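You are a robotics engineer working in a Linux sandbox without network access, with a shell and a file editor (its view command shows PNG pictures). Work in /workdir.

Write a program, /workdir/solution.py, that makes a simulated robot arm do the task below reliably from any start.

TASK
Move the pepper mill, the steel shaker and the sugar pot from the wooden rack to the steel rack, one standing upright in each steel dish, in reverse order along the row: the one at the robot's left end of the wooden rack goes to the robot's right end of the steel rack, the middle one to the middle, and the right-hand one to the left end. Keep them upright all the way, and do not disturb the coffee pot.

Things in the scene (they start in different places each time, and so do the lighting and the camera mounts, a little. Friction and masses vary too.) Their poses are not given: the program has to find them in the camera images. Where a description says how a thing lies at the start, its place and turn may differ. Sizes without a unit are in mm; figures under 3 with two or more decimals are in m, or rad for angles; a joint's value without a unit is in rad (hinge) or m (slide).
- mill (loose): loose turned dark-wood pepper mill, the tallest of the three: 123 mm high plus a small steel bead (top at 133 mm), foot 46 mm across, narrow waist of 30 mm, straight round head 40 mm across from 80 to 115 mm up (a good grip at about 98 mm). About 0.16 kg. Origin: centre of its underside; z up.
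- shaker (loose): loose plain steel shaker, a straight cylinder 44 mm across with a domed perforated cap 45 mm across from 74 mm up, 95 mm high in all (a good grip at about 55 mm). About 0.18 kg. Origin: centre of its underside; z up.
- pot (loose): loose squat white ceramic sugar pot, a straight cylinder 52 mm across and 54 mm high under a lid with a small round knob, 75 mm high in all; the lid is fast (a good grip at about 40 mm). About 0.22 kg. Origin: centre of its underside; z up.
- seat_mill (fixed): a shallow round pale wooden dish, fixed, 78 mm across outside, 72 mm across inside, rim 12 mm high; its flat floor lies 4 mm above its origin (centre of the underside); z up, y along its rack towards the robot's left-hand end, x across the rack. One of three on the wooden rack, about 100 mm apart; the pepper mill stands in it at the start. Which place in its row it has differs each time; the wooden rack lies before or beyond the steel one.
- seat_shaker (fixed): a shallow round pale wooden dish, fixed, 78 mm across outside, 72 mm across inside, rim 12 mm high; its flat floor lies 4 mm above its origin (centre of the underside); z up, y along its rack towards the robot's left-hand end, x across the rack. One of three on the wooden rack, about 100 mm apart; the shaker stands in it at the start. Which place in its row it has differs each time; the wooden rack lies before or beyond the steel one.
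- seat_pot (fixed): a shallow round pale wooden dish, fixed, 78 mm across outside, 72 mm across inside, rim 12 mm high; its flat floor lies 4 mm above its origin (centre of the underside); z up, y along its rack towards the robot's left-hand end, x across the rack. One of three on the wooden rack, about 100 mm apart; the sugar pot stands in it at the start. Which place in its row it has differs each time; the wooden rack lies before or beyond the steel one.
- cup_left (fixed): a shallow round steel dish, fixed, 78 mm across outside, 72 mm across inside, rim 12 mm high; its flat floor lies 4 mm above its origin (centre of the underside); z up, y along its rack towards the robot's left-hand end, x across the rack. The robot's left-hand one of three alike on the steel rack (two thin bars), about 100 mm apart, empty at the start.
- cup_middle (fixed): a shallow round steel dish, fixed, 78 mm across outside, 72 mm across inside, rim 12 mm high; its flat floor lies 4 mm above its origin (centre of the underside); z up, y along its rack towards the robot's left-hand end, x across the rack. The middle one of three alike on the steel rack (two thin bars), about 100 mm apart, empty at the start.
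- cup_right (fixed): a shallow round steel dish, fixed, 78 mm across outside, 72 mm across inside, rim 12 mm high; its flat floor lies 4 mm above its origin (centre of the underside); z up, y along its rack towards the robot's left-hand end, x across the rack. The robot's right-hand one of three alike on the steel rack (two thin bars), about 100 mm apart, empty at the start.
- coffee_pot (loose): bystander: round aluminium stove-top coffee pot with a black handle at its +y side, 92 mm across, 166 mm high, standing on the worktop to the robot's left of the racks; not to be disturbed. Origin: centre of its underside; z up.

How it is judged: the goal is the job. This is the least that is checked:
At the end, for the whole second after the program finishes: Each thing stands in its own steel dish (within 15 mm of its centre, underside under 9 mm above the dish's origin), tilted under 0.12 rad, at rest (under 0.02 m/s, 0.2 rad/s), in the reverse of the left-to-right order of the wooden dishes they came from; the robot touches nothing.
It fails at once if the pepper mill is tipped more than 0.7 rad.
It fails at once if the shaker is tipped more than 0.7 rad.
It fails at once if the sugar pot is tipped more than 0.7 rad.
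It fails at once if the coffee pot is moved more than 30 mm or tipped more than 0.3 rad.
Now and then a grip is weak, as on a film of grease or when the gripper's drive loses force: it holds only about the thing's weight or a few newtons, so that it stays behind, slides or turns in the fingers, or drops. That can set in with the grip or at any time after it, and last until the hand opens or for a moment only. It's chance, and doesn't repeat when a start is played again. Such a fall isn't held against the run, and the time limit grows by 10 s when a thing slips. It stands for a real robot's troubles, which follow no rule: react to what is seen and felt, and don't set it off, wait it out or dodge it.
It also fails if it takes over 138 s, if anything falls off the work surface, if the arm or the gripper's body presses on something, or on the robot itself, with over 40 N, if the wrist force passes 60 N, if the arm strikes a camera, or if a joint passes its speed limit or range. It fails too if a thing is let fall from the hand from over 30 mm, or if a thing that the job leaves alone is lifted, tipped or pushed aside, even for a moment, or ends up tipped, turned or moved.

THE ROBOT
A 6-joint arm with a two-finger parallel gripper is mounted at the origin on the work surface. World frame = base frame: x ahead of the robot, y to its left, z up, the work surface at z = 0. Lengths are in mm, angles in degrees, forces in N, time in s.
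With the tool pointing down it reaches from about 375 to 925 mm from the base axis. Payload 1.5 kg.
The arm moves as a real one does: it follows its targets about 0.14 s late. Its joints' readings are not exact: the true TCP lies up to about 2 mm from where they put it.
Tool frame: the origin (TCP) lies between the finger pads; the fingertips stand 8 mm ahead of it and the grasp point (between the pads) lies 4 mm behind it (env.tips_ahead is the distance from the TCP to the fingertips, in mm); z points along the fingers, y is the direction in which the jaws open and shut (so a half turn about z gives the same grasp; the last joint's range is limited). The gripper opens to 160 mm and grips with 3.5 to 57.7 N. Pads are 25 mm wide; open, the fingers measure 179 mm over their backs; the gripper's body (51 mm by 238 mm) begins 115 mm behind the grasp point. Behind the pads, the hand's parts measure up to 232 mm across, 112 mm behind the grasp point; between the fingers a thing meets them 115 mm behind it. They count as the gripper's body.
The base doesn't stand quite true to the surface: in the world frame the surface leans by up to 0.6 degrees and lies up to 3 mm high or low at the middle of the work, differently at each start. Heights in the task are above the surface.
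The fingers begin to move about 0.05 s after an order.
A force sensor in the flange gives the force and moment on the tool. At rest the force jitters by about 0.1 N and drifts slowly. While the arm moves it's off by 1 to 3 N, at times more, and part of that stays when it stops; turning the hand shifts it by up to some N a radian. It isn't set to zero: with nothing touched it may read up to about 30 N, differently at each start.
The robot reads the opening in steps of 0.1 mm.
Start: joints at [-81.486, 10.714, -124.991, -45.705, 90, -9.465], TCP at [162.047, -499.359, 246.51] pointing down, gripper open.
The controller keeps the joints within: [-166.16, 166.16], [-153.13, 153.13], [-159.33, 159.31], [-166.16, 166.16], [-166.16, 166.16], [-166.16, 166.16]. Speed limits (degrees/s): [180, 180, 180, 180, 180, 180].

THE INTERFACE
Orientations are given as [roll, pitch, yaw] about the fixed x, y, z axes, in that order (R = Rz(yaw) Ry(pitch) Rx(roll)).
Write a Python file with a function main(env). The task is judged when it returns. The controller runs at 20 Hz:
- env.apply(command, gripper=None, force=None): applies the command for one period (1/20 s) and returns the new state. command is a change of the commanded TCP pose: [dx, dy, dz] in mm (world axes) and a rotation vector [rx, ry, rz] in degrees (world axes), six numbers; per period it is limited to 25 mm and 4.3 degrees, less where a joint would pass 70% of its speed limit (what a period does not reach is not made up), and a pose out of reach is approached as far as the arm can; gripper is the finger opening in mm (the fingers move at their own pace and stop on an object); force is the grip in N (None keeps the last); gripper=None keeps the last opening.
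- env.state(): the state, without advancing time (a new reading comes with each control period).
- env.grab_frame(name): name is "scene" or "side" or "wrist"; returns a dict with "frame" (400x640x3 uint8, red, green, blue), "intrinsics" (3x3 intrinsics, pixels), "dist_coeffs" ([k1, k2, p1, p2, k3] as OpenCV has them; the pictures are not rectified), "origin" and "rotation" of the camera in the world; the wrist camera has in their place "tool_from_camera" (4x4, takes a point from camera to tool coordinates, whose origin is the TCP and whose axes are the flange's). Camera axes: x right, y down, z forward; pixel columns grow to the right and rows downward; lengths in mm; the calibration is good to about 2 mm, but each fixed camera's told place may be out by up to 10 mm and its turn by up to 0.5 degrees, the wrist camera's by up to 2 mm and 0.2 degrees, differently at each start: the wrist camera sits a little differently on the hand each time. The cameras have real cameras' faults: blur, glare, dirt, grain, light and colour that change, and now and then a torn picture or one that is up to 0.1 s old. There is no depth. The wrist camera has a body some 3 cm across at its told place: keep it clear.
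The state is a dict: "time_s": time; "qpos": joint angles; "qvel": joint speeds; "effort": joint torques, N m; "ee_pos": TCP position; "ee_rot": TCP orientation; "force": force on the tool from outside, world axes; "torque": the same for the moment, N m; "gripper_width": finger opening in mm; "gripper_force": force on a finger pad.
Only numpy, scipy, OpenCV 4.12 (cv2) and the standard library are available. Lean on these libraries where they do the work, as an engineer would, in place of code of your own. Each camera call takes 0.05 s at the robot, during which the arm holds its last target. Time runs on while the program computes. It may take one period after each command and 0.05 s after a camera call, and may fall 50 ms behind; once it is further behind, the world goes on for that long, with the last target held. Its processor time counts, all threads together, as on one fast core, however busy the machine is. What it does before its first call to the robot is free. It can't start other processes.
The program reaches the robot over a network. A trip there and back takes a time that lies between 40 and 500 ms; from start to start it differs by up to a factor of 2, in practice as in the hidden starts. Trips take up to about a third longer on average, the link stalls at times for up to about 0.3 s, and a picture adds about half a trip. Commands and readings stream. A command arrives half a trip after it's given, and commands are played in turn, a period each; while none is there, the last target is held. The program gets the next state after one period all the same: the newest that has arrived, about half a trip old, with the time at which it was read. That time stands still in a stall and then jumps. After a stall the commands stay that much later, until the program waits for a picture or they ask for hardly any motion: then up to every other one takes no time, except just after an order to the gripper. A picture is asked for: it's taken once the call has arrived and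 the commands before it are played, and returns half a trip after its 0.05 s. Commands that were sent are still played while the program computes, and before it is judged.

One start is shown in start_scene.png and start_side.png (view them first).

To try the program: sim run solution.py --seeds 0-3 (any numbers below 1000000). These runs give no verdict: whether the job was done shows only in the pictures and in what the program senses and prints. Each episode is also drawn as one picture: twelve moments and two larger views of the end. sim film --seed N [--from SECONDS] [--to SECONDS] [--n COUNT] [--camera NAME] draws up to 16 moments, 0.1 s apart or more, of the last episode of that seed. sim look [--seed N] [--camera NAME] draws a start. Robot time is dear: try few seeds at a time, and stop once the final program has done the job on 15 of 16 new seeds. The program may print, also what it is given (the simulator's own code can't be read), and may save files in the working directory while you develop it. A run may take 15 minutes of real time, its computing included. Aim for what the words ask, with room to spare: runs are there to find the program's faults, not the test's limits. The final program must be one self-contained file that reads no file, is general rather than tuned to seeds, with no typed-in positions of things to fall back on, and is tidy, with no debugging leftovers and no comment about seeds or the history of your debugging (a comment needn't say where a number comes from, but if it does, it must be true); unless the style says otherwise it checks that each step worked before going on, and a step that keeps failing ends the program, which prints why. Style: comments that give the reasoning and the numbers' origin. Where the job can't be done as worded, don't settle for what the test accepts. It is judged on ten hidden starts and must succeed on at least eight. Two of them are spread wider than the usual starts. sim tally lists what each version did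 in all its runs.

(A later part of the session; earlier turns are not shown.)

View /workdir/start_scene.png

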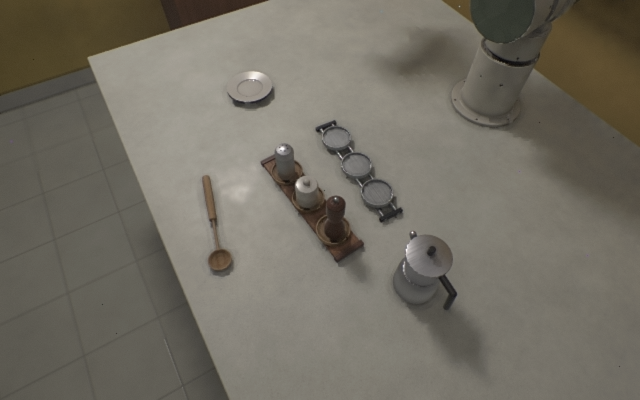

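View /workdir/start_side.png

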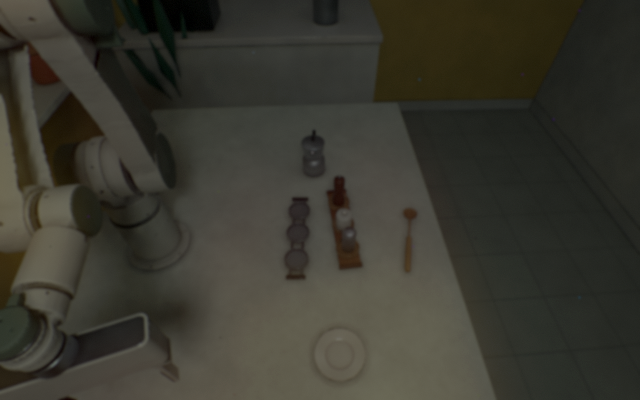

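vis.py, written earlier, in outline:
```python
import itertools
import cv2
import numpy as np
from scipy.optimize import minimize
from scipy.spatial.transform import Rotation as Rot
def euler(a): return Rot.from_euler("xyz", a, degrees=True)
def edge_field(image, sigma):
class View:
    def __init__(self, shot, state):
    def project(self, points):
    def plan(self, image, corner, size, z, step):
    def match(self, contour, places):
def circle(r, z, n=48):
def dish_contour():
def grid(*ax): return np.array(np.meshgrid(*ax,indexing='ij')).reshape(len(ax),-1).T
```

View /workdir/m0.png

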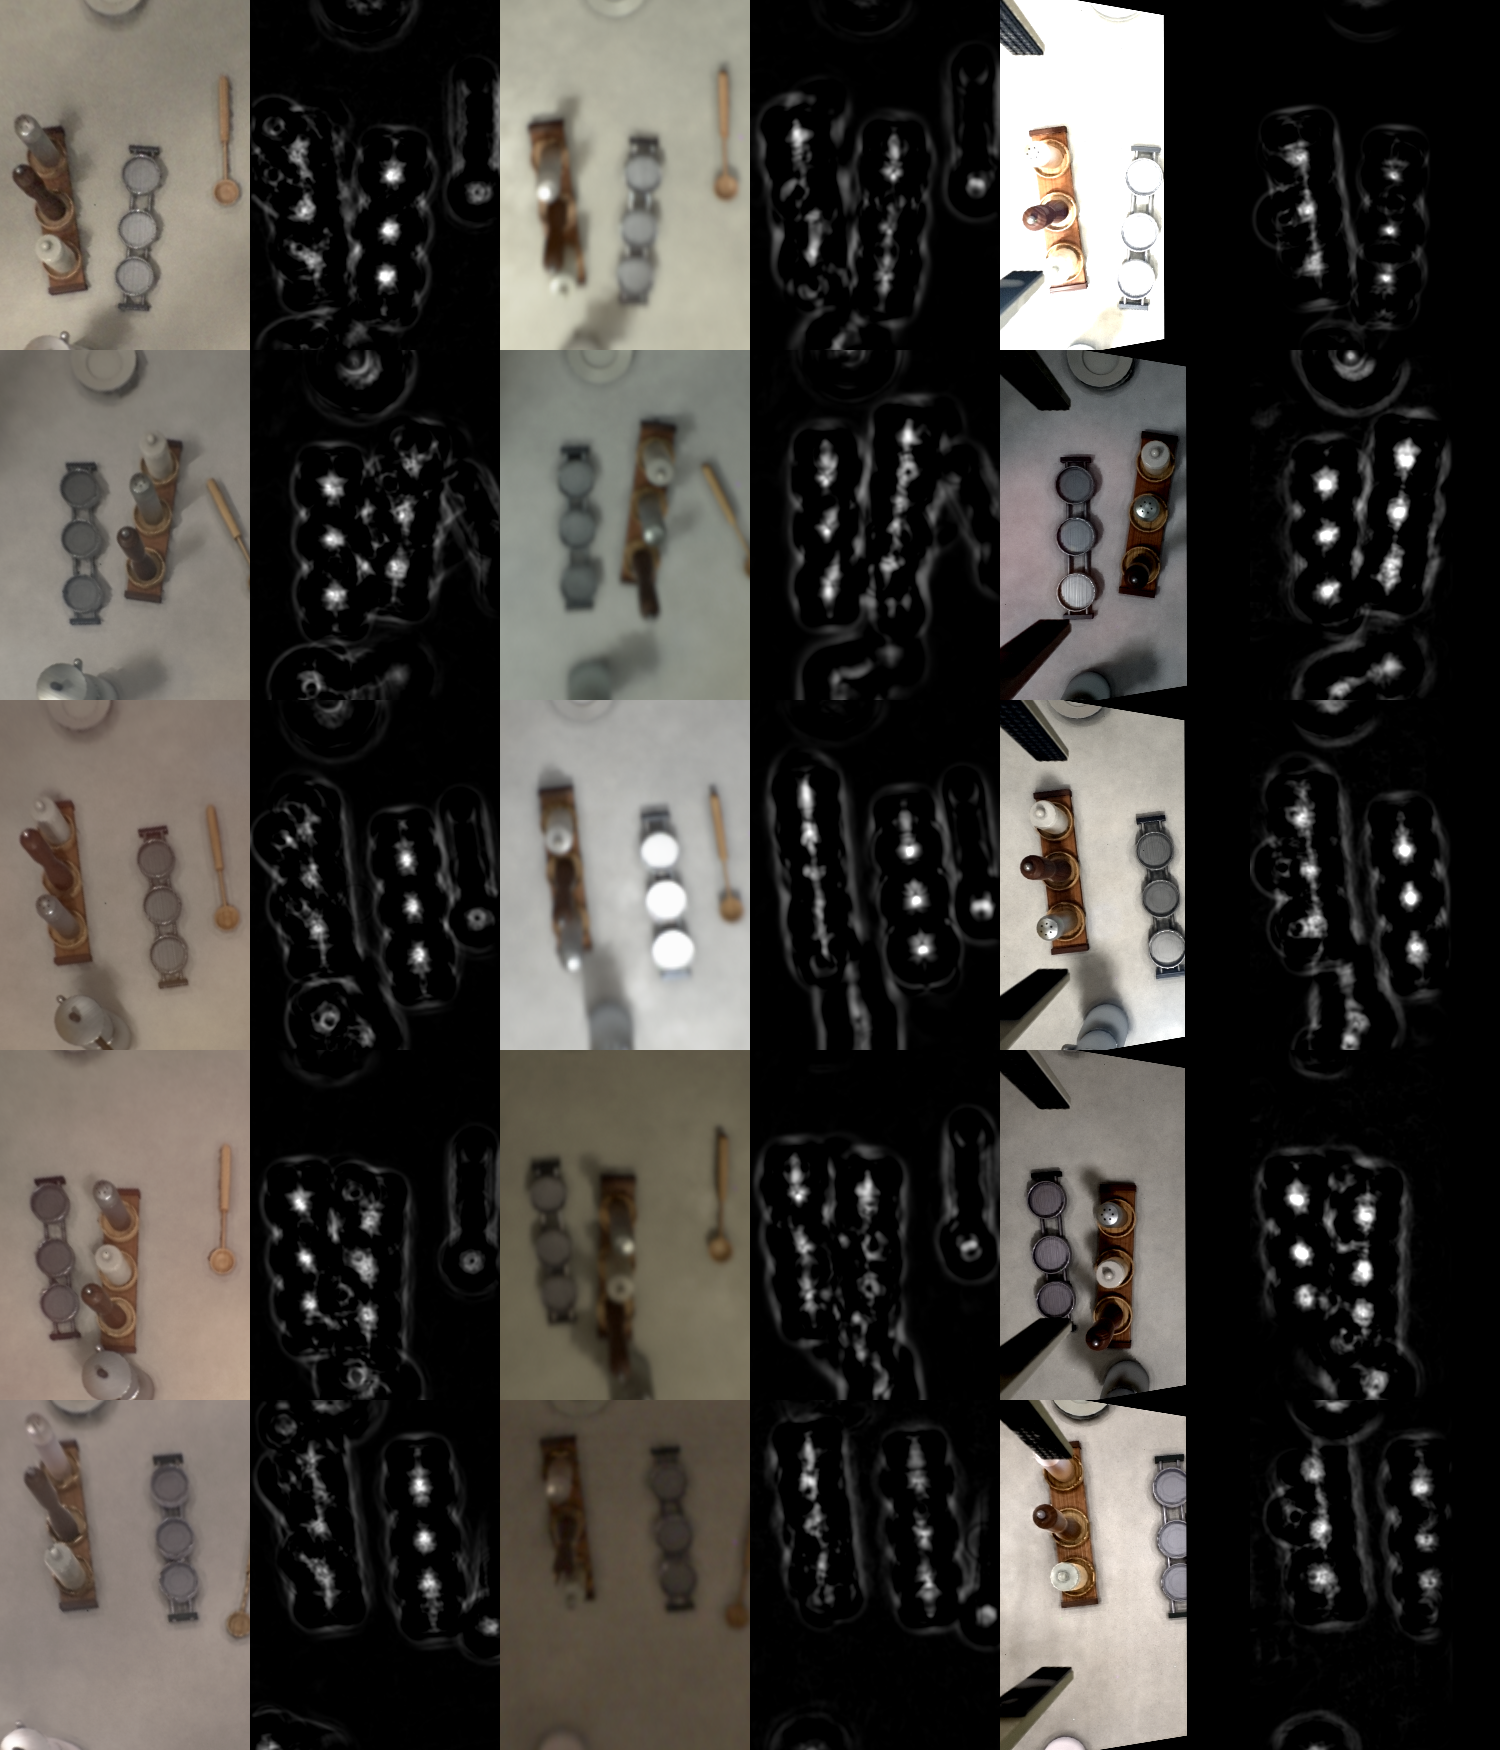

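```bash
cd /workdir; cat >> vis.py <<'E'

CORNER=np.array([330.,-400.]); SIZE=(290,400); STEP=2.0
def find_rows(score):
    """two best rows of three peaks"""
    score=cv2.GaussianBlur(score,(0,0),1.0)
    peak=(score==cv2.dilate(score,np.ones((7,7),np.uint8)))&(score>0.06)
    r,c=np.nonzero(peak); o=np.argsort(-score[r,c])[:90]; r,c=r[o],c[o]
    xy=CORNER+STEP*np.c_[c,r]; val=score[r,c]
    rows=[]
    for a,b in itertools.permutations(range(len(xy)),2):
        d=xy[a]-xy[b]; L=np.hypot(*d)
        if not(165<L<240 and d[1]>L*0.75): continue
        u=d/L; rel=xy-(xy[a]+xy[b])/2
        ok=(abs(rel@u)<24)&(abs(rel@[u[1],-u[0]])<9)
        if ok.any():
            m=np.argmax(val*ok); rows.append((val[[a,m,b]].sum()+val[[a,m,b]].min(),xy[[a,m,b]]))
    rows.sort(key=lambda x:-x[0])
    out=[]
    for s,row in rows:
        if all(np.linalg.norm(row[:,None]-o[None],axis=2).min()>72 for _,o in out): out.append((s,row))
    return out
def fit(views,contour_of,guess,span,step):
    cs=[contour_of(v,guess) for v in views]
    tot=lambda P: sum(v.match(c,P) for v,c in zip(views,cs))
    P=guess+grid(*[np.arange(-s,s+.01,step) for s in span]); p=P[np.argmax(tot(P))]
    cs=[contour_of(v,p) for v in views]
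    P=p+grid(*[np.arange(-2,2.01,.5)]*3); s=tot(P)
    return P[np.argmax(s)],s.max()
E
cat > t2.py <<'E'
from vis import *
import pickle,time
np.set_printoptions(precision=1,suppress=True,linewidth=150)
res={}
for s in range(9):
    D=pickle.load(open(f'data/s{s}.pkl','rb'))
    V=[View(*d[1:]) for d in D]
    print('seed',s)
    for sc,row in find_rows(ring_map(V[0],CORNER,SIZE,22)[0])[:3]: print('  scene %.2f'%sc,row.ravel())
    W=[v for v,d in zip(V,D) if d[0]=='wrist'][(s==0):]
    m=sum(ring_map(v,CORNER,SIZE,22)[0] for v in W)/2
    res[s]=[]
    for k,(sc,row) in enumerate(find_rows(m)[:3]):
        print('  wrist %.2f'%sc,row.ravel())
        if k<2:
          f=[fit(W,lambda v,p:dish_contour(),np.r_[p,22],(6,6,12),1.5) for p in row]
          print('     ',*['%s %.2f'%x for x in f]); res[s].append([x[0] for x in f])
pickle.dump(res,open('data/res.pk','wb'))
E
python3 t2.py
python3 -c "
import pickle,cv2,numpy as np
D=pickle.load(open('data/s2.pkl','rb'));E=pickle.load(open('data/s3.pkl','rb'))
a=cv2.resize(D[3][1]['frame'][80:260,130:550,::-1],None,fx=4,fy=4,interpolation=cv2.INTER_CUBIC)
b=cv2.resize(E[3][1]['frame'][110:260,60:480,::-1],None,fx=4,fy=4,interpolation=cv2.INTER_CUBIC)
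cv2.imwrite('m.png',np.vstack([a,b]))"
```

View /workdir/m.png

```text
seed 0
  scene 2.42 [616. 202. 622. 108. 628.   0.]
  scene 1.38 [472. 172. 458.  70. 448. -30.]
  scene 0.88 [450. 352. 496. 272. 562. 150.]
  wrist 3.20 [480. 164. 464.  70. 450. -34.]
      [481. 170.  31.] 1.55 [466.   71.5  28. ] 2.40 [448.5 -34.   23. ] 2.20
  wrist 3.07 [620. 206. 628. 112. 638.   2.]
      [620.5 208.5  15. ] 1.92 [627. 113.  11.] 1.92 [637.5   4.   18. ] 1.53
  wrist 1.17 [556. 130. 534.  16. 524. -70.]
seed 1
  scene 1.89 [514. 138. 510.  28. 508. -74.]
  scene 1.46 [ 638.   80.  654.  -20.  676. -122.]
  scene 0.70 [ 460.   82.  454.  -24.  442. -112.]
  wrist 6.12 [504. 130. 502.  20. 500. -84.]
      [502.5 134.   13.5] 3.26 [502.   20.   12.5] 3.54 [499.  -83.5  10.5] 3.53
  wrist 3.76 [ 632.   76.  650.  -30.  662. -128.]
      [633.  80.  16.] 2.19 [648.5 -28.5  21. ] 2.54 [ 660. -127.   20.] 2.00
  wrist 1.34 [706. 110. 712.  16. 726. -58.]
seed 2
  scene 1.98 [692. 158. 676.  66. 662. -32.]
  scene 1.23 [484. 108. 470.   6. 466. -90.]
  scene 0.78 [742. 100. 730.   8. 726. -78.]
  wrist 4.77 [684. 144. 672.  44. 660. -50.]
      [684.  144.5  24.5] 2.44 [670.5  47.5  14. ] 2.71 [658.5 -49.5  19.5] 3.10
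  wrist 3.76 [ 482.   88.  468.  -10.  454. -118.]
      [479.   92.   24.5] 2.53 [467.5  -9.5  21.5] 2.86 [ 450.  -110.5    8. ] 2.23
  wrist 1.40 [620. 210. 614.  94. 602.  -2.]
seed 3
  scene 2.01 [470. 158. 460.  66. 446. -48.]
  scene 1.51 [584. 184. 578.  82. 586.  -6.]
  scene 0.75 [414. 204. 408. 116. 402.  16.]
  wrist 5.44 [462. 146. 454.  56. 446. -54.]
      [458.  150.5  14. ] 2.90 [449.5  58.   14. ] 3.53 [439.5 -54.5   8. ] 3.56
  wrist 4.08 [576. 176. 574.  84. 580. -18.]
      [575.  180.5  18. ] 2.49 [576.5  87.   20. ] 2.46 [578.5 -14.5  11.5] 2.98
  wrist 1.17 [390.  98. 388.   0. 370. -94.]
seed 4
  scene 1.93 [ 710.   14.  698.  -76.  688. -184.]
  scene 1.13 [ 498.  -10.  490. -100.  474. -230.]
  scene 0.67 [ 836.  102.  802.   14.  758. -120.]
  wrist 3.18 [ 704.   10.  696.  -72.  692. -176.]
      [706.5  14.5  14. ] 2.13 [699. -72.  19.] 2.23 [ 693.5 -175.5   26.5] 1.28
  wrist 3.13 [ 492.   10.  494.  -94.  480. -200.]
      [500.   2.  25.] 2.09 [489.  -96.5  11. ] 2.25 [ 474.  -206.5   24. ] 1.18
  wrist 1.03 [ 648.   60.  638.  -24.  634. -118.]
seed 5
  scene 2.43 [514. 140. 502.  56. 486. -56.]
  scene 1.30 [ 714.   54.  702.  -54.  702. -146.]
  scene 0.85 [412. 388. 448. 316. 504. 244.]
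  wrist 6.34 [510. 138. 500.  54. 484. -60.]
      [508.  141.5  16. ] 3.41 [497.   57.5  15.5] 3.42 [479.5 -59.5  11. ] 3.61
  wrist 3.02 [ 708.   50.  702.  -44.  698. -146.]
      [710.   53.5  14. ] 2.14 [704.  -43.   10.5] 2.40 [ 697.5 -148.    12. ] 1.54
  wrist 1.50 [584. 162. 576.  78. 556. -18.]
seed 6
  scene 1.66 [660. 140. 662.  44. 656. -64.]
  scene 1.03 [ 554.   84.  558.  -24.  552. -146.]
  scene 0.46 [ 724.  100.  722.   -2.  720. -100.]
  wrist 4.04 [ 544.   74.  544.  -16.  538. -120.]
      [542.   74.   22.5] 2.32 [539.5 -14.5  21.5] 2.51 [ 535.  -117.5   19. ] 2.03
  wrist 3.82 [648. 128. 654.  38. 650. -72.]
      [649.5 131.5  12.5] 2.31 [647.   38.   21.5] 1.89 [645.5 -71.5  11. ] 2.10
  wrist 0.97 [722. 170. 716.  78. 706. -20.]
seed 7
  scene 2.06 [426. 192. 434. 104. 446.  -6.]
  scene 1.65 [570. 210. 556. 106. 552.  20.]
  scene 0.87 [476. 360. 494. 246. 500. 154.]
  wrist 4.63 [432. 184. 440.  98. 446. -14.]
      [430.5 186.   19. ] 2.46 [438.5 100.5  14. ] 3.08 [446.  -11.    8.5] 3.42
  wrist 4.41 [572. 206. 566. 108. 554.  10.]
      [574.5 205.5  24. ] 2.45 [564.5 112.5  12.5] 2.48 [560.   10.5  20.5] 2.97
  wrist 1.02 [644. 142. 636.  46. 630. -30.]
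seed 8
  scene 2.59 [650. 170. 646.  72. 642. -30.]
  scene 1.20 [414. 316. 436. 188. 448.  94.]
  scene 0.75 [492. 276. 528. 208. 594. 124.]
  wrist 4.93 [638. 170. 634.  74. 630. -28.]
      [637.5 172.5  19. ] 3.15 [632.5  76.    8.5] 2.87 [631.5 -29.5  12. ] 3.05
  wrist 2.21 [420. 186. 426.  86. 448. -22.]
      [418.5 186.   23. ] 2.07 [425.5  84.5  21.5] 2.24 [446.  -20.5  11.5] 0.56
  wrist 1.33 [574. 212. 576. 120. 574.  22.]
```

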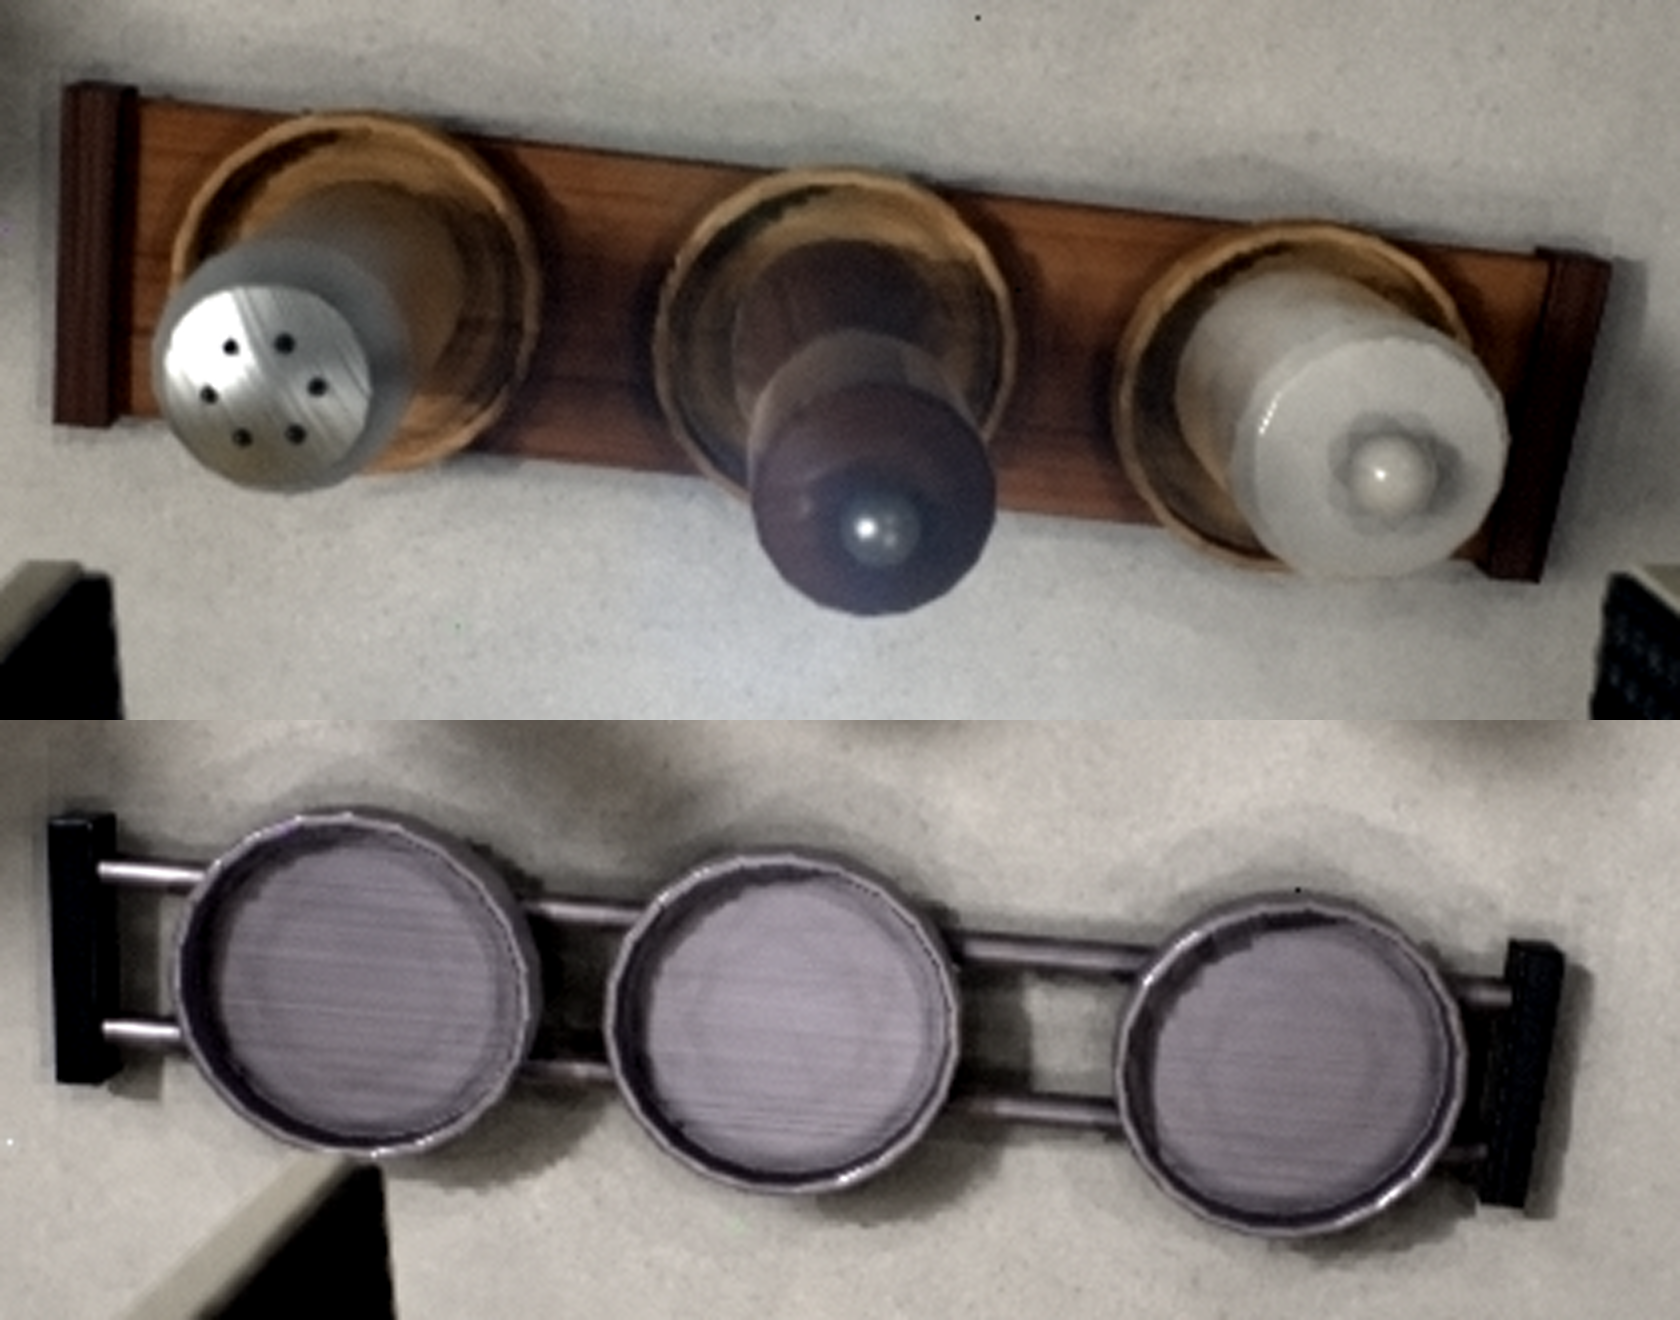

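```bash
cd /workdir; cat >> vis.py <<'E'

def arc(r,z,toward,sign):
    p,t=circle(r,z); k=sign*(p[:,:2]@toward)>0.3*r
    return p[k],t[k]
def join(parts): return tuple(np.vstack(x) for x in zip(*parts))
def dish_contour(view,place):
    d=(view.eye-place)[:2]; d=d/np.hypot(*d)
    return join([circle(39,12),circle(36,12),arc(36,4,d,-1),arc(39,0,d,1)])
def hull(view,place,rings,tilt=None):
    p=np.vstack([circle(r,z)[0] for r,z in rings])
    uv=view.project(p+place).astype(np.float32)
    i=cv2.convexHull(uv,returnPoints=False).ravel(); i=np.r_[i,i[0]]
    run=np.r_[0,np.cumsum(np.linalg.norm(np.diff(uv[i],axis=0),axis=1))]
    at=np.linspace(0,run[-1],80,endpoint=False)
    f=lambda s:np.column_stack([np.interp(s,run,c,period=run[-1]) for c in p[i].T])
    t=f(at+1)-f(at-1)
    return f(at),t/np.linalg.norm(t,axis=1,keepdims=True)
SH={'mill':dict(hull=[(20,80),(20,115),(14,123)],circles=[(6,127,16)]),
    'shaker':dict(hull=[(22,0),(22.5,74),(22.5,86),(18,95)],circles=[(18,95,48)]),
    'pot':dict(hull=[(26,0),(26,56),(23,60)],circles=[(23,60,40),(8,67,20)])}
def thing_contour(n):
    return lambda v,p: join([hull(v,p,SH[n]['hull'])]+[circle(*c) for c in SH[n]['circles']])
E
cat > t3.py <<'E'
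from vis import *
import pickle,time
np.set_printoptions(precision=1,suppress=True,linewidth=150)
res=pickle.load(open('data/res.pk','rb'))
wood={0:0,1:1,2:1,3:1,4:1,5:1,6:0,7:1,8:1}
order={0:'pms',1:'msp',2:'smp',3:'mps',4:'pms',5:'spm',6:'smp',7:'mps',8:'smp'}
N={'m':'mill','s':'shaker','p':'pot'}
acc={n:0 for n in SH}
for s in range(9):
    D=pickle.load(open(f'data/s{s}.pkl','rb'))
    W=[View(*d[1:]) for d in D if d[0]=='wrist'][(s==0):]
    print('seed',s)
    for k in (wood[s],1-wood[s]):
        f=[fit(W,dish_contour,np.r_[p[:2],8],(6,6,9),1.5) for p in res[s][k]]
        print('     ',*['%s %.2f'%x for x in f])
    for p,o in zip(res[s][wood[s]],order[s]):
        f={n:fit(W,thing_contour(n),np.r_[p[:2],12],(10,10,6),2) for n in SH}
        print('  ',o,*['%s %s %.2f'%(n,*x) for n,x in f.items()])
        c=f[N[o]][0]
        P=c+grid([0],[0],np.arange(140,-5,-1.))
        acc[N[o]]+=np.array([sum(v.match(circle(r,0),P) for v in W) for r in np.arange(2,32,.25)]).T
cv2.imwrite('m.png',cv2.resize(np.hstack([np.clip(a/a.max()*255,0,255) for a in acc.values()]),None,fx=4,fy=5,interpolation=0))
E
time python3 t3.py
```

View /workdir/m.png

```text
seed 0
      [477.  173.5  14.5] 1.49 [463.5  72.5  15.5] 2.23 [449.  -33.5  14.5] 2.05
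      [622.5 207.5   8. ] 1.64 [627. 113.   0.] 1.78 [635.5   2.    1. ] 1.57
   p mill [492.  161.5   6.5] 0.51 shaker [491.  169.5  15. ] 0.70 pot [478. 171.  20.] 0.88
   m mill [463.  70.  16.] 2.23 shaker [465.   69.5  20. ] 1.53 pot [472.   73.    8.5] 1.26
   s mill [456.  -35.   12.5] 0.75 shaker [449. -37.   8.] 1.05 pot [455.5 -30.5   4. ] 1.11
seed 1
      [630.   81.    8.5] 2.10 [648.  -29.    8.5] 2.48 [ 661.5 -129.    14.5] 2.00
      [502.5 134.5   1.5] 3.12 [500.5  21.5   2. ] 3.36 [499.5 -83.5   0.5] 3.44
   m mill [632.  84.  14.] 1.55 shaker [633.5  80.5  12.5] 1.27 pot [643.   78.5  12. ] 1.00
   s mill [649.5 -27.5   4. ] 1.50 shaker [648.5 -31.5  13. ] 2.06 pot [644.5 -32.5  14. ] 1.61
   p mill [ 662.5 -117.     5.5] 1.18 shaker [ 666.  -120.5   10. ] 1.26 pot [ 661.5 -129.    15. ] 1.76
seed 2
      [479.  92.  13.] 2.32 [467.   -9.5   9.5] 2.63 [ 452. -110.    5.] 2.29
      [684.5 150.    1.5] 2.43 [670.5  47.5   4. ] 2.61 [659.  -49.5   9.5] 3.00
   s mill [484.  89.  10.] 0.98 shaker [480.5  92.    9.5] 2.64 pot [476.   95.5  17.5] 1.26
   m mill [467.5 -10.   11.5] 2.21 shaker [468.  -9.  18.] 1.29 pot [479.5 -15.    4.5] 1.31
   p mill [ 460. -102.    6.] 0.43 shaker [ 462.  -104.5    6. ] 1.43 pot [ 456.  -110.     8.5] 2.30
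seed 3
      [575.  181.5   5. ] 2.18 [576.5  87.    8.5] 2.36 [578. -17.  11.] 2.88
      [455.5 152.   -1.5] 2.76 [447.5  58.5  -1.5] 3.38 [436.  -55.   -1.5] 3.43
   m mill [569.5 184.    8. ] 1.40 shaker [573.5 177.   14. ] 1.14 pot [564.5 179.5   7.5] 0.90
   p mill [586.   82.5   4.5] 1.03 shaker [581.5  88.5   4. ] 1.46 pot [577.5  90.    8. ] 2.97
   s mill [582.5 -19.5   4. ] 1.51 shaker [581.  -18.    4.5] 2.86 pot [583. -12.   6.] 1.76
seed 4
      [498.    2.5   1.5] 2.03 [489.  -96.5  -0.5] 2.14 [ 470. -209.    3.] 1.15
      [706.5  13.5   7.5] 2.08 [699.5 -72.    6.5] 2.25 [ 692.5 -183.    -3. ] 1.24
   p mill [510.   2.   4.] 1.19 shaker [501.5   1.    5. ] 1.65 pot [496.5   3.   15. ] 2.53
   m mill [485.5 -94.    6. ] 2.43 shaker [481.5 -94.5  20. ] 1.66 pot [492.5 -86.5   4.5] 1.18
   s mill [ 478. -206.   15.] 0.40 shaker [ 473.5 -212.     8.5] 0.92 pot [ 472.5 -217.5   16.5] 0.71
seed 5
      [710.  54.   3.] 2.02 [702.5 -45.5   9. ] 2.33 [ 698.  -149.    -0.5] 1.48
      [506.5 143.    1.5] 3.22 [496.5  58.    2. ] 3.29 [479.5 -59.5  -0.5] 3.52
   s mill [708.   51.5   4. ] 1.35 shaker [707.  55.   4.] 1.99 pot [705.5  57.5  18. ] 1.28
   p mill [699. -52.   6.] 1.07 shaker [698.5 -43.5   4. ] 1.77 pot [701.5 -45.    7. ] 2.70
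   m mill [ 696.  -149.5    7. ] 0.77 shaker [ 693.5 -140.     7. ] 0.63 pot [ 691.5 -136.     4. ] 0.94
seed 6
      [542.   74.   10.5] 2.20 [540.  -14.5  12.5] 2.44 [ 535.5 -117.     8.5] 1.93
      [651.  132.5  13. ] 2.30 [647.   38.5   8.5] 1.88 [643.  -72.    6.5] 2.19
   s mill [547.5  70.5   4.5] 1.23 shaker [547.5  72.   14.5] 2.35 pot [543.5  77.   13.5] 1.49
   m mill [541.5 -15.   15. ] 3.22 shaker [538.5 -16.5   7.5] 1.72 pot [549.  -12.5   8. ] 1.22
   p mill [ 544.5 -107.5    5.5] 0.86 shaker [ 546.  -108.     7.5] 1.29 pot [ 534. -112.   16.] 2.09
seed 7
      [571.5 210.    5.5] 2.16 [564.5 112.5   0. ] 2.32 [556.5  12.    6. ] 2.85
      [430.5 186.    7. ] 2.26 [434.  100.5  -0.5] 2.93 [446.  -10.5  -3. ] 3.38
   m mill [573.  206.5  12. ] 1.09 shaker [574.  207.5   9. ] 1.14 pot [567.  198.5  12. ] 0.92
   p mill [567.  101.    7.5] 0.88 shaker [570.5 110.    4. ] 1.57 pot [567.5 111.   16.5] 2.91
   s mill [562.   5.   4.] 1.75 shaker [560.5   8.    7. ] 2.75 pot [566.  13.  15.] 1.99
seed 8
      [418.  186.5  10.5] 1.82 [425.5  84.5  10. ] 2.04 [446.  -20.5   2. ] 0.48
      [636.5 174.    4.5] 2.96 [632.5  76.   -3. ] 2.75 [632.  -29.5   6.5] 3.03
   s mill [411.5 189.   10.5] 0.69 shaker [417.  182.5  20. ] 0.80 pot [428.5 182.5  14.5] 0.77
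   m mill [437.5  74.    4. ] 0.76 shaker [437.   77.5   8. ] 1.22 pot [432.5  80.5  16. ] 2.07
   p mill [455.5  -9.5  16. ] 0.23 shaker [448.   -8.5  15. ] 0.39 pot [456.5  -9.    4. ] 0.56
[ WARN:0@6.960] global loadsave.cpp:1063 imwrite_ Unsupported depth image for selected encoder is fallbacked to CV_8U.

real	0m7.081s
user	0m7.384s
sys	0m0.216s
```

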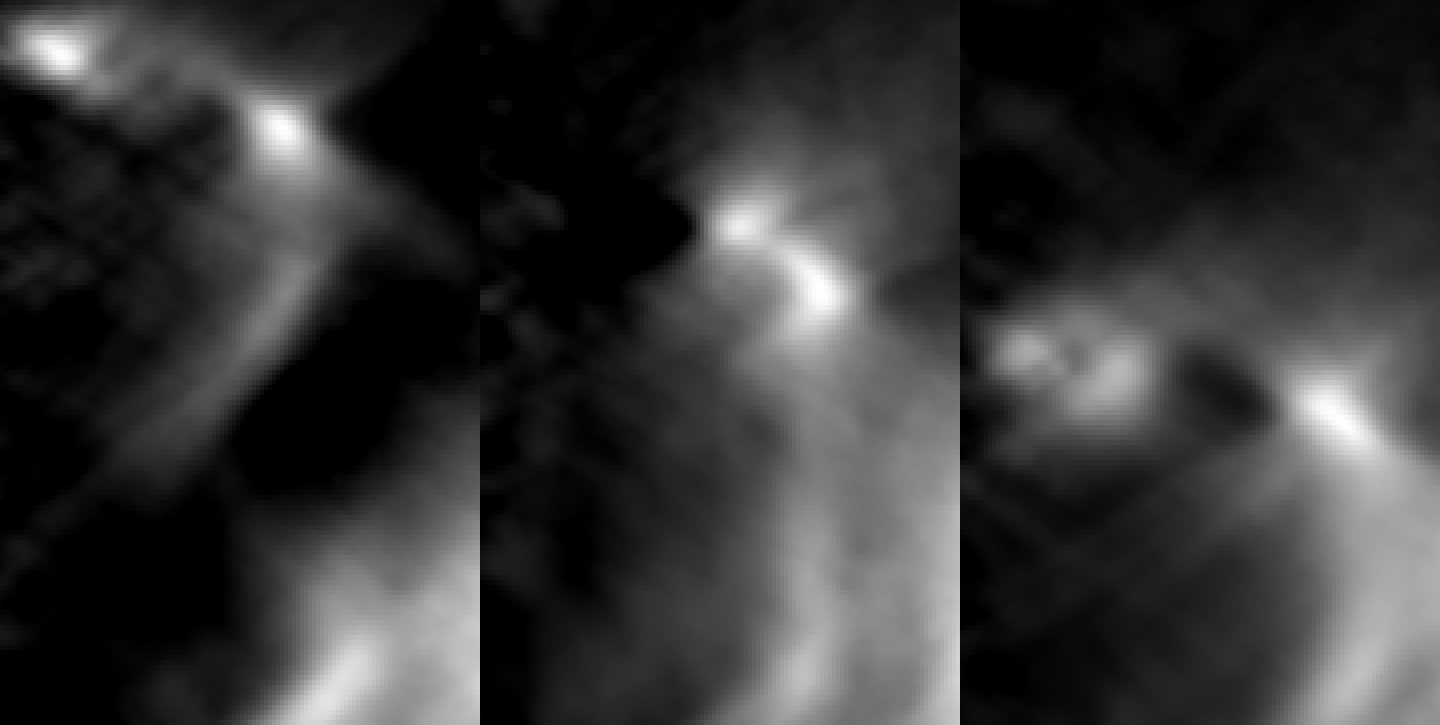

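```bash
cd /workdir; cat > exp1.py <<'E'
import sys,pickle
sys.path.insert(0,'/workdir')
from vis import *
np.set_printoptions(precision=1,suppress=True,linewidth=150)
def main(env):
    L=[];D=[]
    p=np.array([162.047,-499.359,246.51]); R=euler([180,0,-72.021])
    def st(d=[0]*6,g=None,f=None):
        s=env.apply(list(d),g,f); L.append((p.copy(),s)); return s
    def go(q,yaw=-90,v=250,w=0,g=None):
        nonlocal p,R
        Q=euler([180,0,yaw]); q=np.array(q,float); rv=(Q*R.inv()).as_rotvec(degrees=True); d=q-p
        n=int(max(np.linalg.norm(d)/v*30,np.linalg.norm(rv)/2.,4))
        t=np.linspace(0,1,n+1); t=np.diff(t*t*(3-2*t))
        for k in t: p=p+d*k; st(np.r_[d*k,rv*k],g)
        R=Q
        for i in range(w): st()
    def grab(): f=env.grab_frame('wrist'); D.append(('wrist',f,env.state()))
    def touch(name,zmin):
        nonlocal p
        for i in range(10): s=st()
        f0=s['force'][2]; 
        while p[2]>zmin:
            p=p+[0,0,-.4]; s=st([0,0,-.4,0,0,0])
            if s['force'][2]-f0>3: break
        z=s['ee_pos'][2]
        for i in range(12): s=st()
        print(name,'t',s['time_s'],'tcp z at 3N',z,'cmd',p[2],'final',s['ee_pos'][2],'F',s['force'][2]-f0)
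    go([450,-300,260],-90)
    # seed 2
    go([480,92,180],w=10,g=75); grab()
    go([480,92,12+40+8],w=10); grab()
    for i in range(25): st(g=0,f=20)
    grab()
    go(p+[0,0,20],v=40,w=10); grab()
    go([600,60,p[2]],v=50); go([659,-49.5,p[2]],v=50,w=10); grab()
    go(p+[0,0,-10],v=40); touch('place',45)
    for i in range(15): st(g=75)
    grab()
    go(p+[0,0,130]); go([670.5,47.5,180],g=0); go([670.5,47.5,28]); touch('steel floor',5)
    go(p+[0,0,30]); go([670.5+37,47.5,45]); go([670.5+37,47.5,34]); touch('steel rim',5)
    go(p+[0,0,30]); go([590,47.5,50]); go([590,47.5,17]); touch('table',0)
    go(p+[0,0,40]); go([480,92,50]); go([480,92,28]); touch('wood floor',5)
    go(p+[0,0,30]); go([487,143,50]); go([487,143,38]); touch('wood end',5)
    go(p+[0,0,100])
    pickle.dump((L,D),open('data/e1.pk','wb'))
E
sim run exp1.py --seeds 2
cat > plot.py <<'E'
import cv2,numpy as np
def plot(t,series,path,W=1700,H=170):
    out=[]
    for name,y in series:
        im=np.full((H,W,3),255,np.uint8); y=np.asarray(y,float).reshape(len(t),-1); lo,hi=np.nanmin(y),np.nanmax(y)+1e-6
        X=(t-t[0])/(t[-1]-t[0])*(W-1)
        for k in range(int(t[0])+1,int(t[-1])+1):
            x=int((k-t[0])/(t[-1]-t[0])*(W-1)); cv2.line(im,(x,0),(x,H),(225,)*3); cv2.putText(im,str(k),(x,H-3),0,.35,(90,)*3)
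        for j,c in zip(range(y.shape[1]),[(0,0,220),(0,150,0),(220,0,0)]):
            cv2.polylines(im,[np.c_[X,(hi-y[:,j])/(hi-lo)*(H-10)+5].astype(np.int32)],False,c,1,16)
        cv2.putText(im,'%s %.2f..%.2f'%(name,lo,hi),(5,15),0,.5,(0,0,0)); im[-1]=0; out.append(im)
    cv2.imwrite(path,np.vstack(out))
E
python3 -c "
import pickle;from plot import *
L,D=pickle.load(open('data/e1.pk','rb'))
L=[l for l in L if 6<l[1]['time_s']<27]
g=lambda k:np.array([l[1][k] for l in L]);t=g('time_s')
plot(t,[('z',g('ee_pos')[:,2]),('xy',g('ee_pos')[:,:2]-[500,0]),('fxy',g('force')[:,:2]),('fz',np.clip(g('force')[:,2],-20,-4)),('tq',g('torque')),('w',np.clip(g('gripper_width'),43,46)),('gf',g('gripper_force'))],'m0.png')
cv2.imwrite('m1.png',np.vstack([np.hstack([d[1]['frame'][...,::-1] for d in D[i:i+3]]) for i in (0,3)]))
"
```

View /workdir/m0.png

View /workdir/m1.png

```text
seed 2: stopped at 28.49 s: the force at the wrist passed 60 N (28.49 s)
  peaks (forces smoothed over 0.04 s; joint_speed as a share of its limit): {'wrist_N': 60.09, 'joint_speed': 0.31}
  printed:
    place t 22.6 tcp z at 3N 59.2544520343422 cmd 54.8 final 59.17765417486359 F 19.457920636356942
seed 2 drawn, picture: /workdir/pics/film_10_2.png
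1 run
Traceback (most recent call last):
  File "<string>", line 3, in <module>
    L,D=pickle.load(open('data/e1.pk','rb'))
                    ~~~~^^^^^^^^^^^^^^^^^^^
FileNotFoundError: [Errno 2] No such file or directory: 'data/e1.pk'
```

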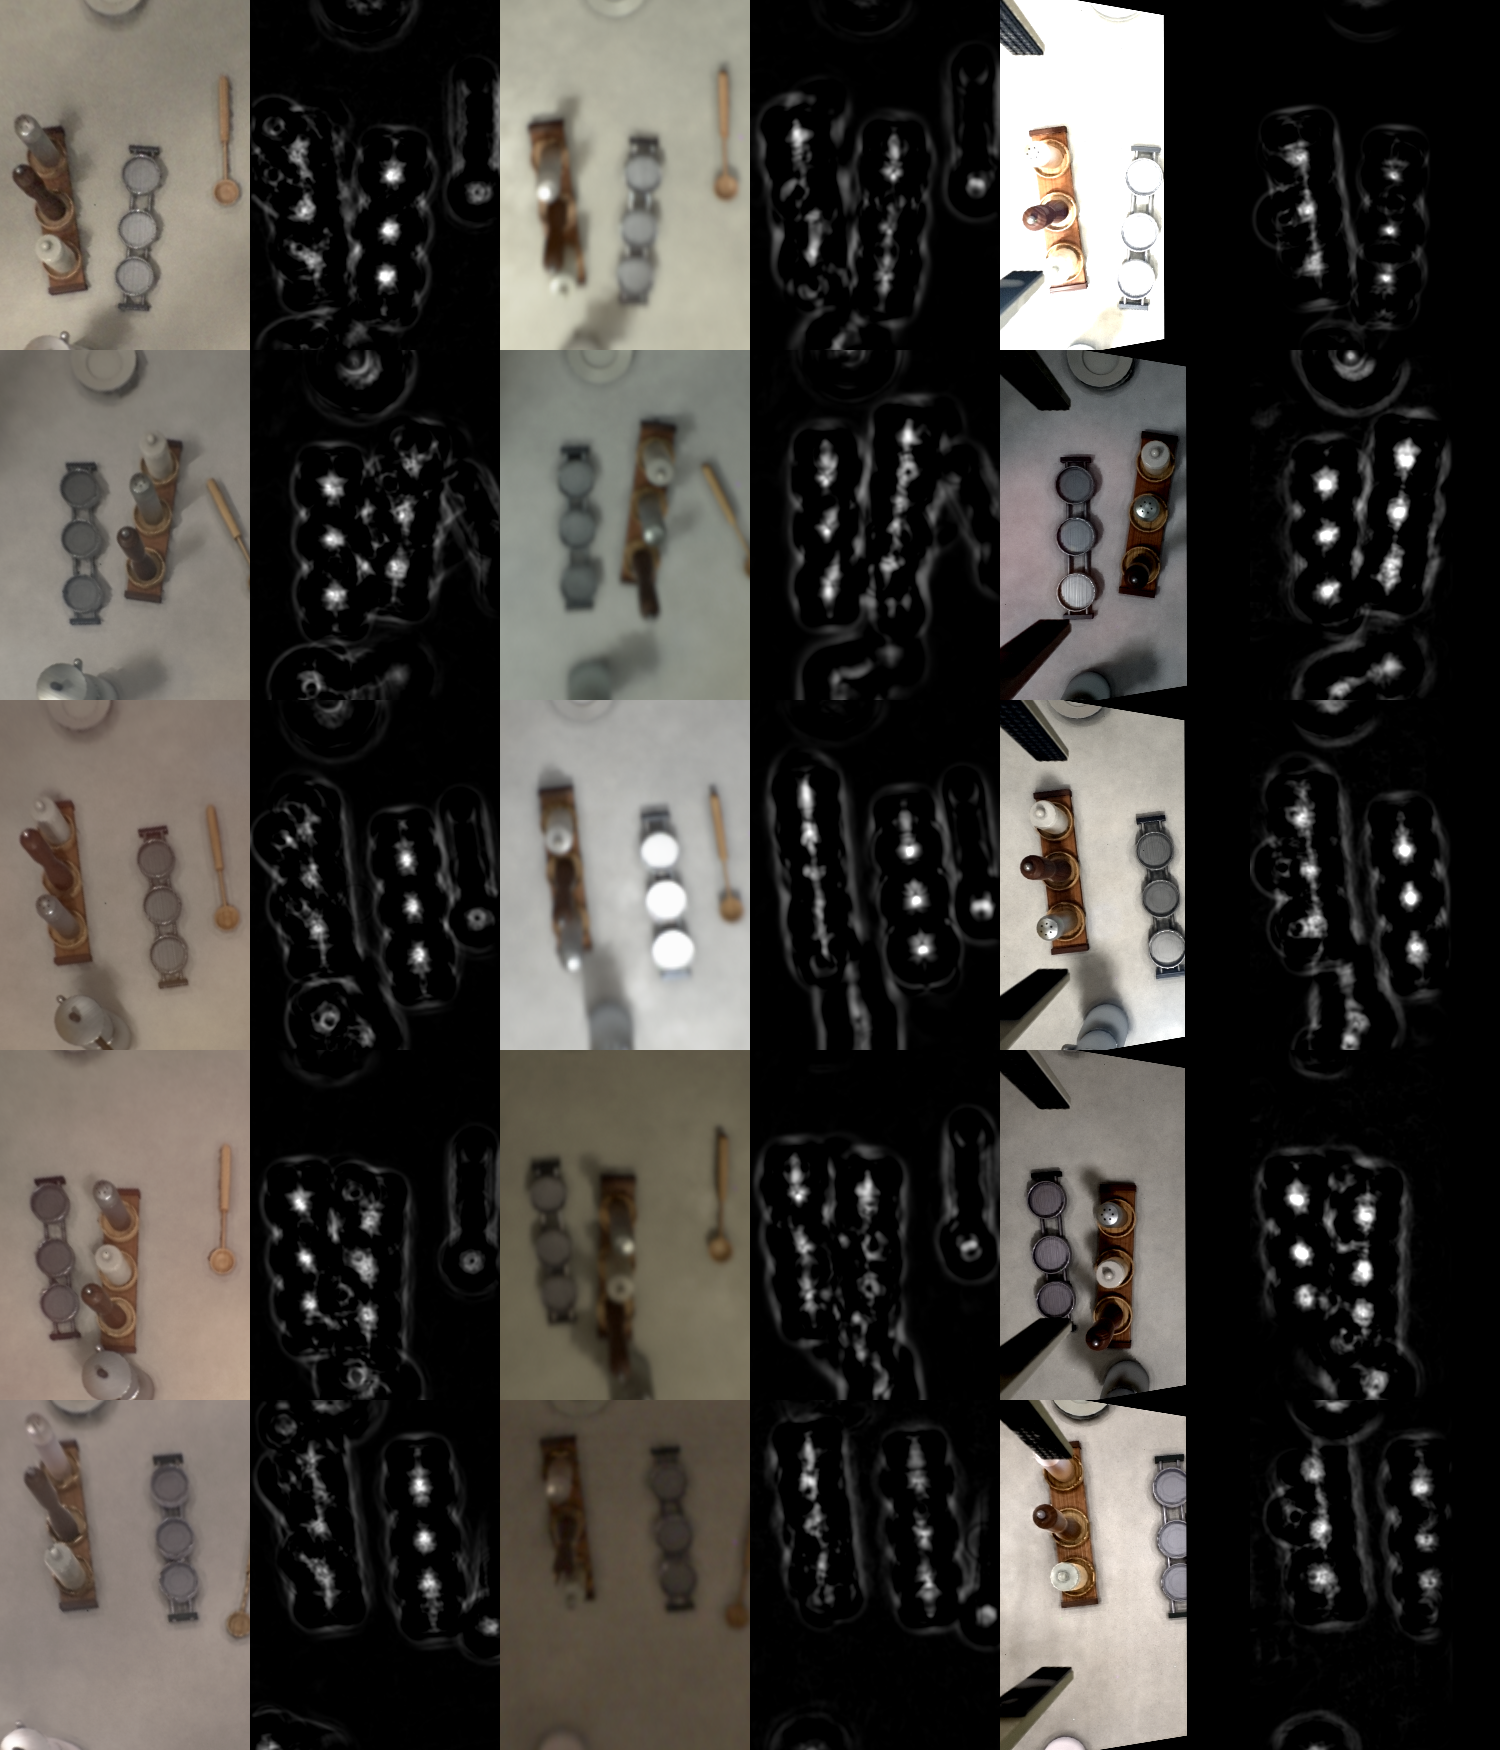

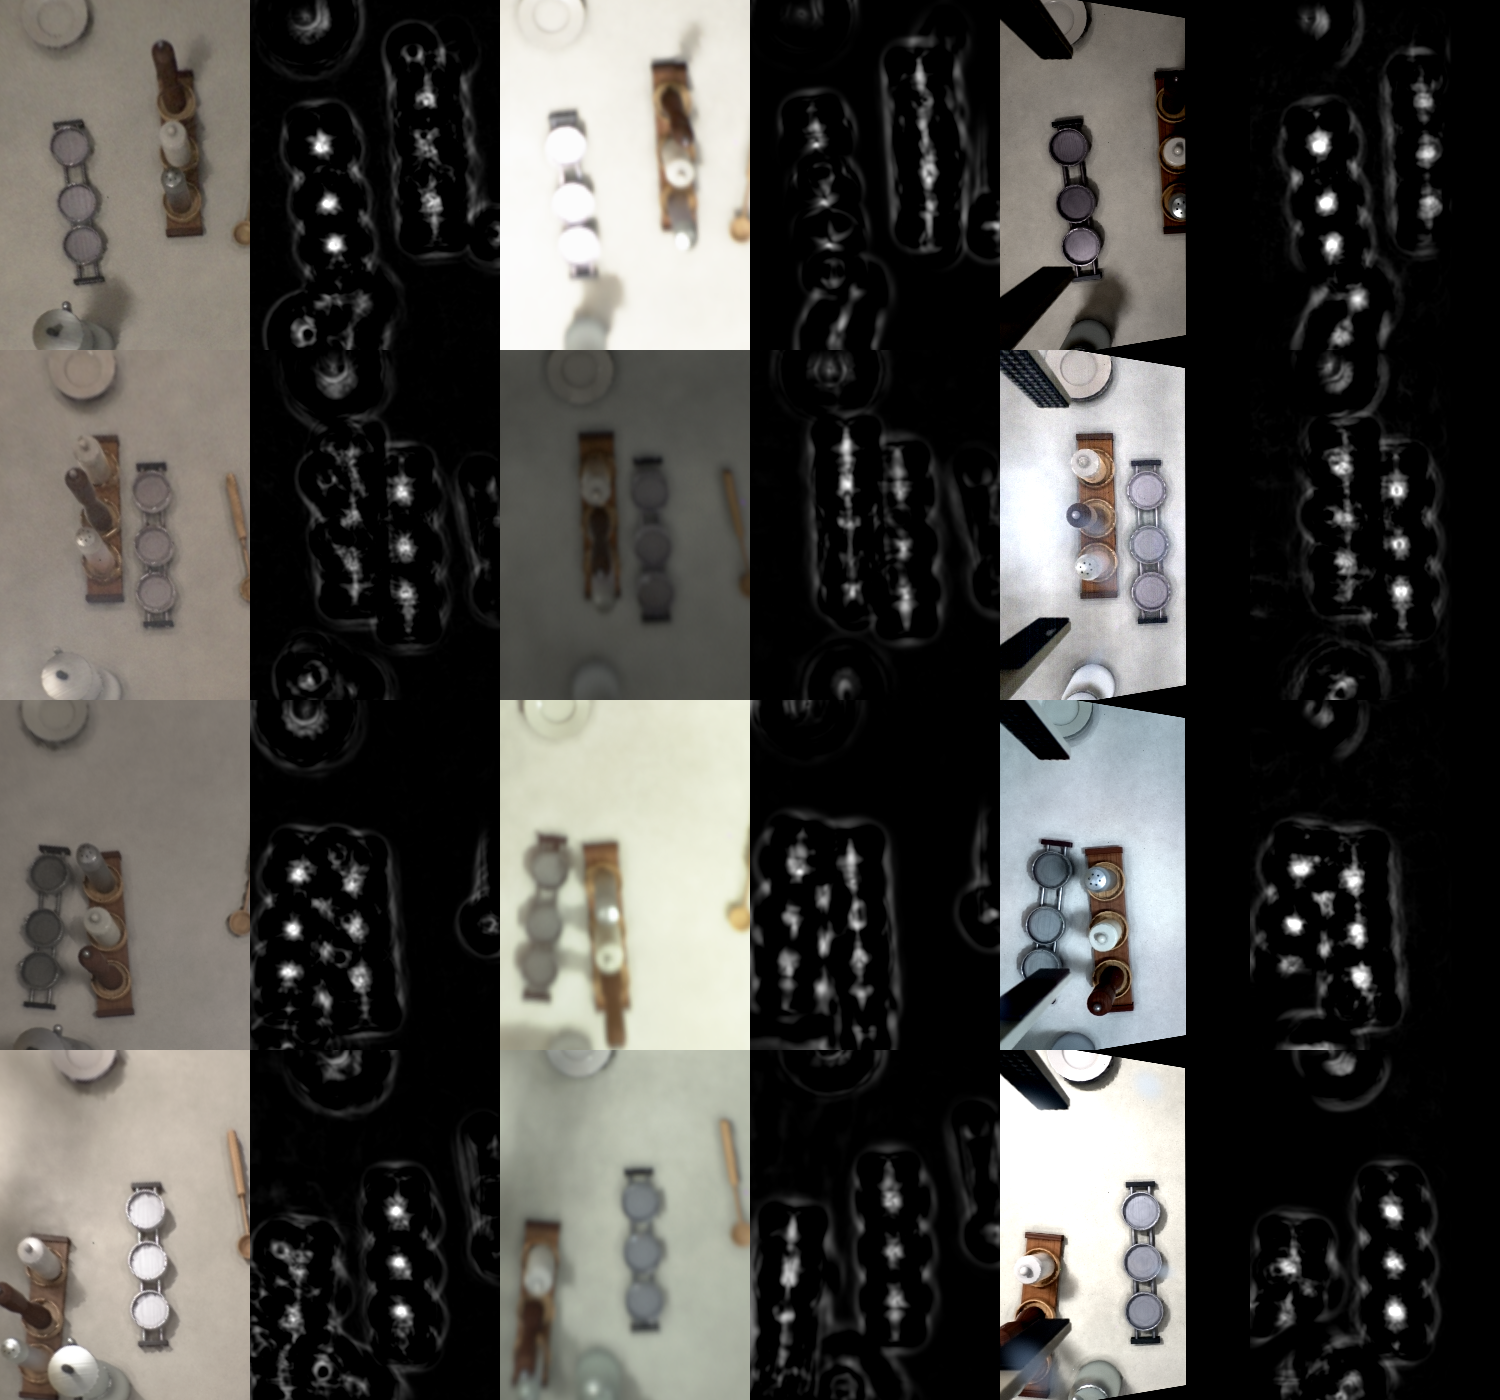

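```bash
cd /workdir; sim film --seed 2 --from 24 --to 28.5 --n 12 --camera side
```

View /workdir/pics/film_10_2.png

```text
picture: /workdir/pics/part_0_2.png
```

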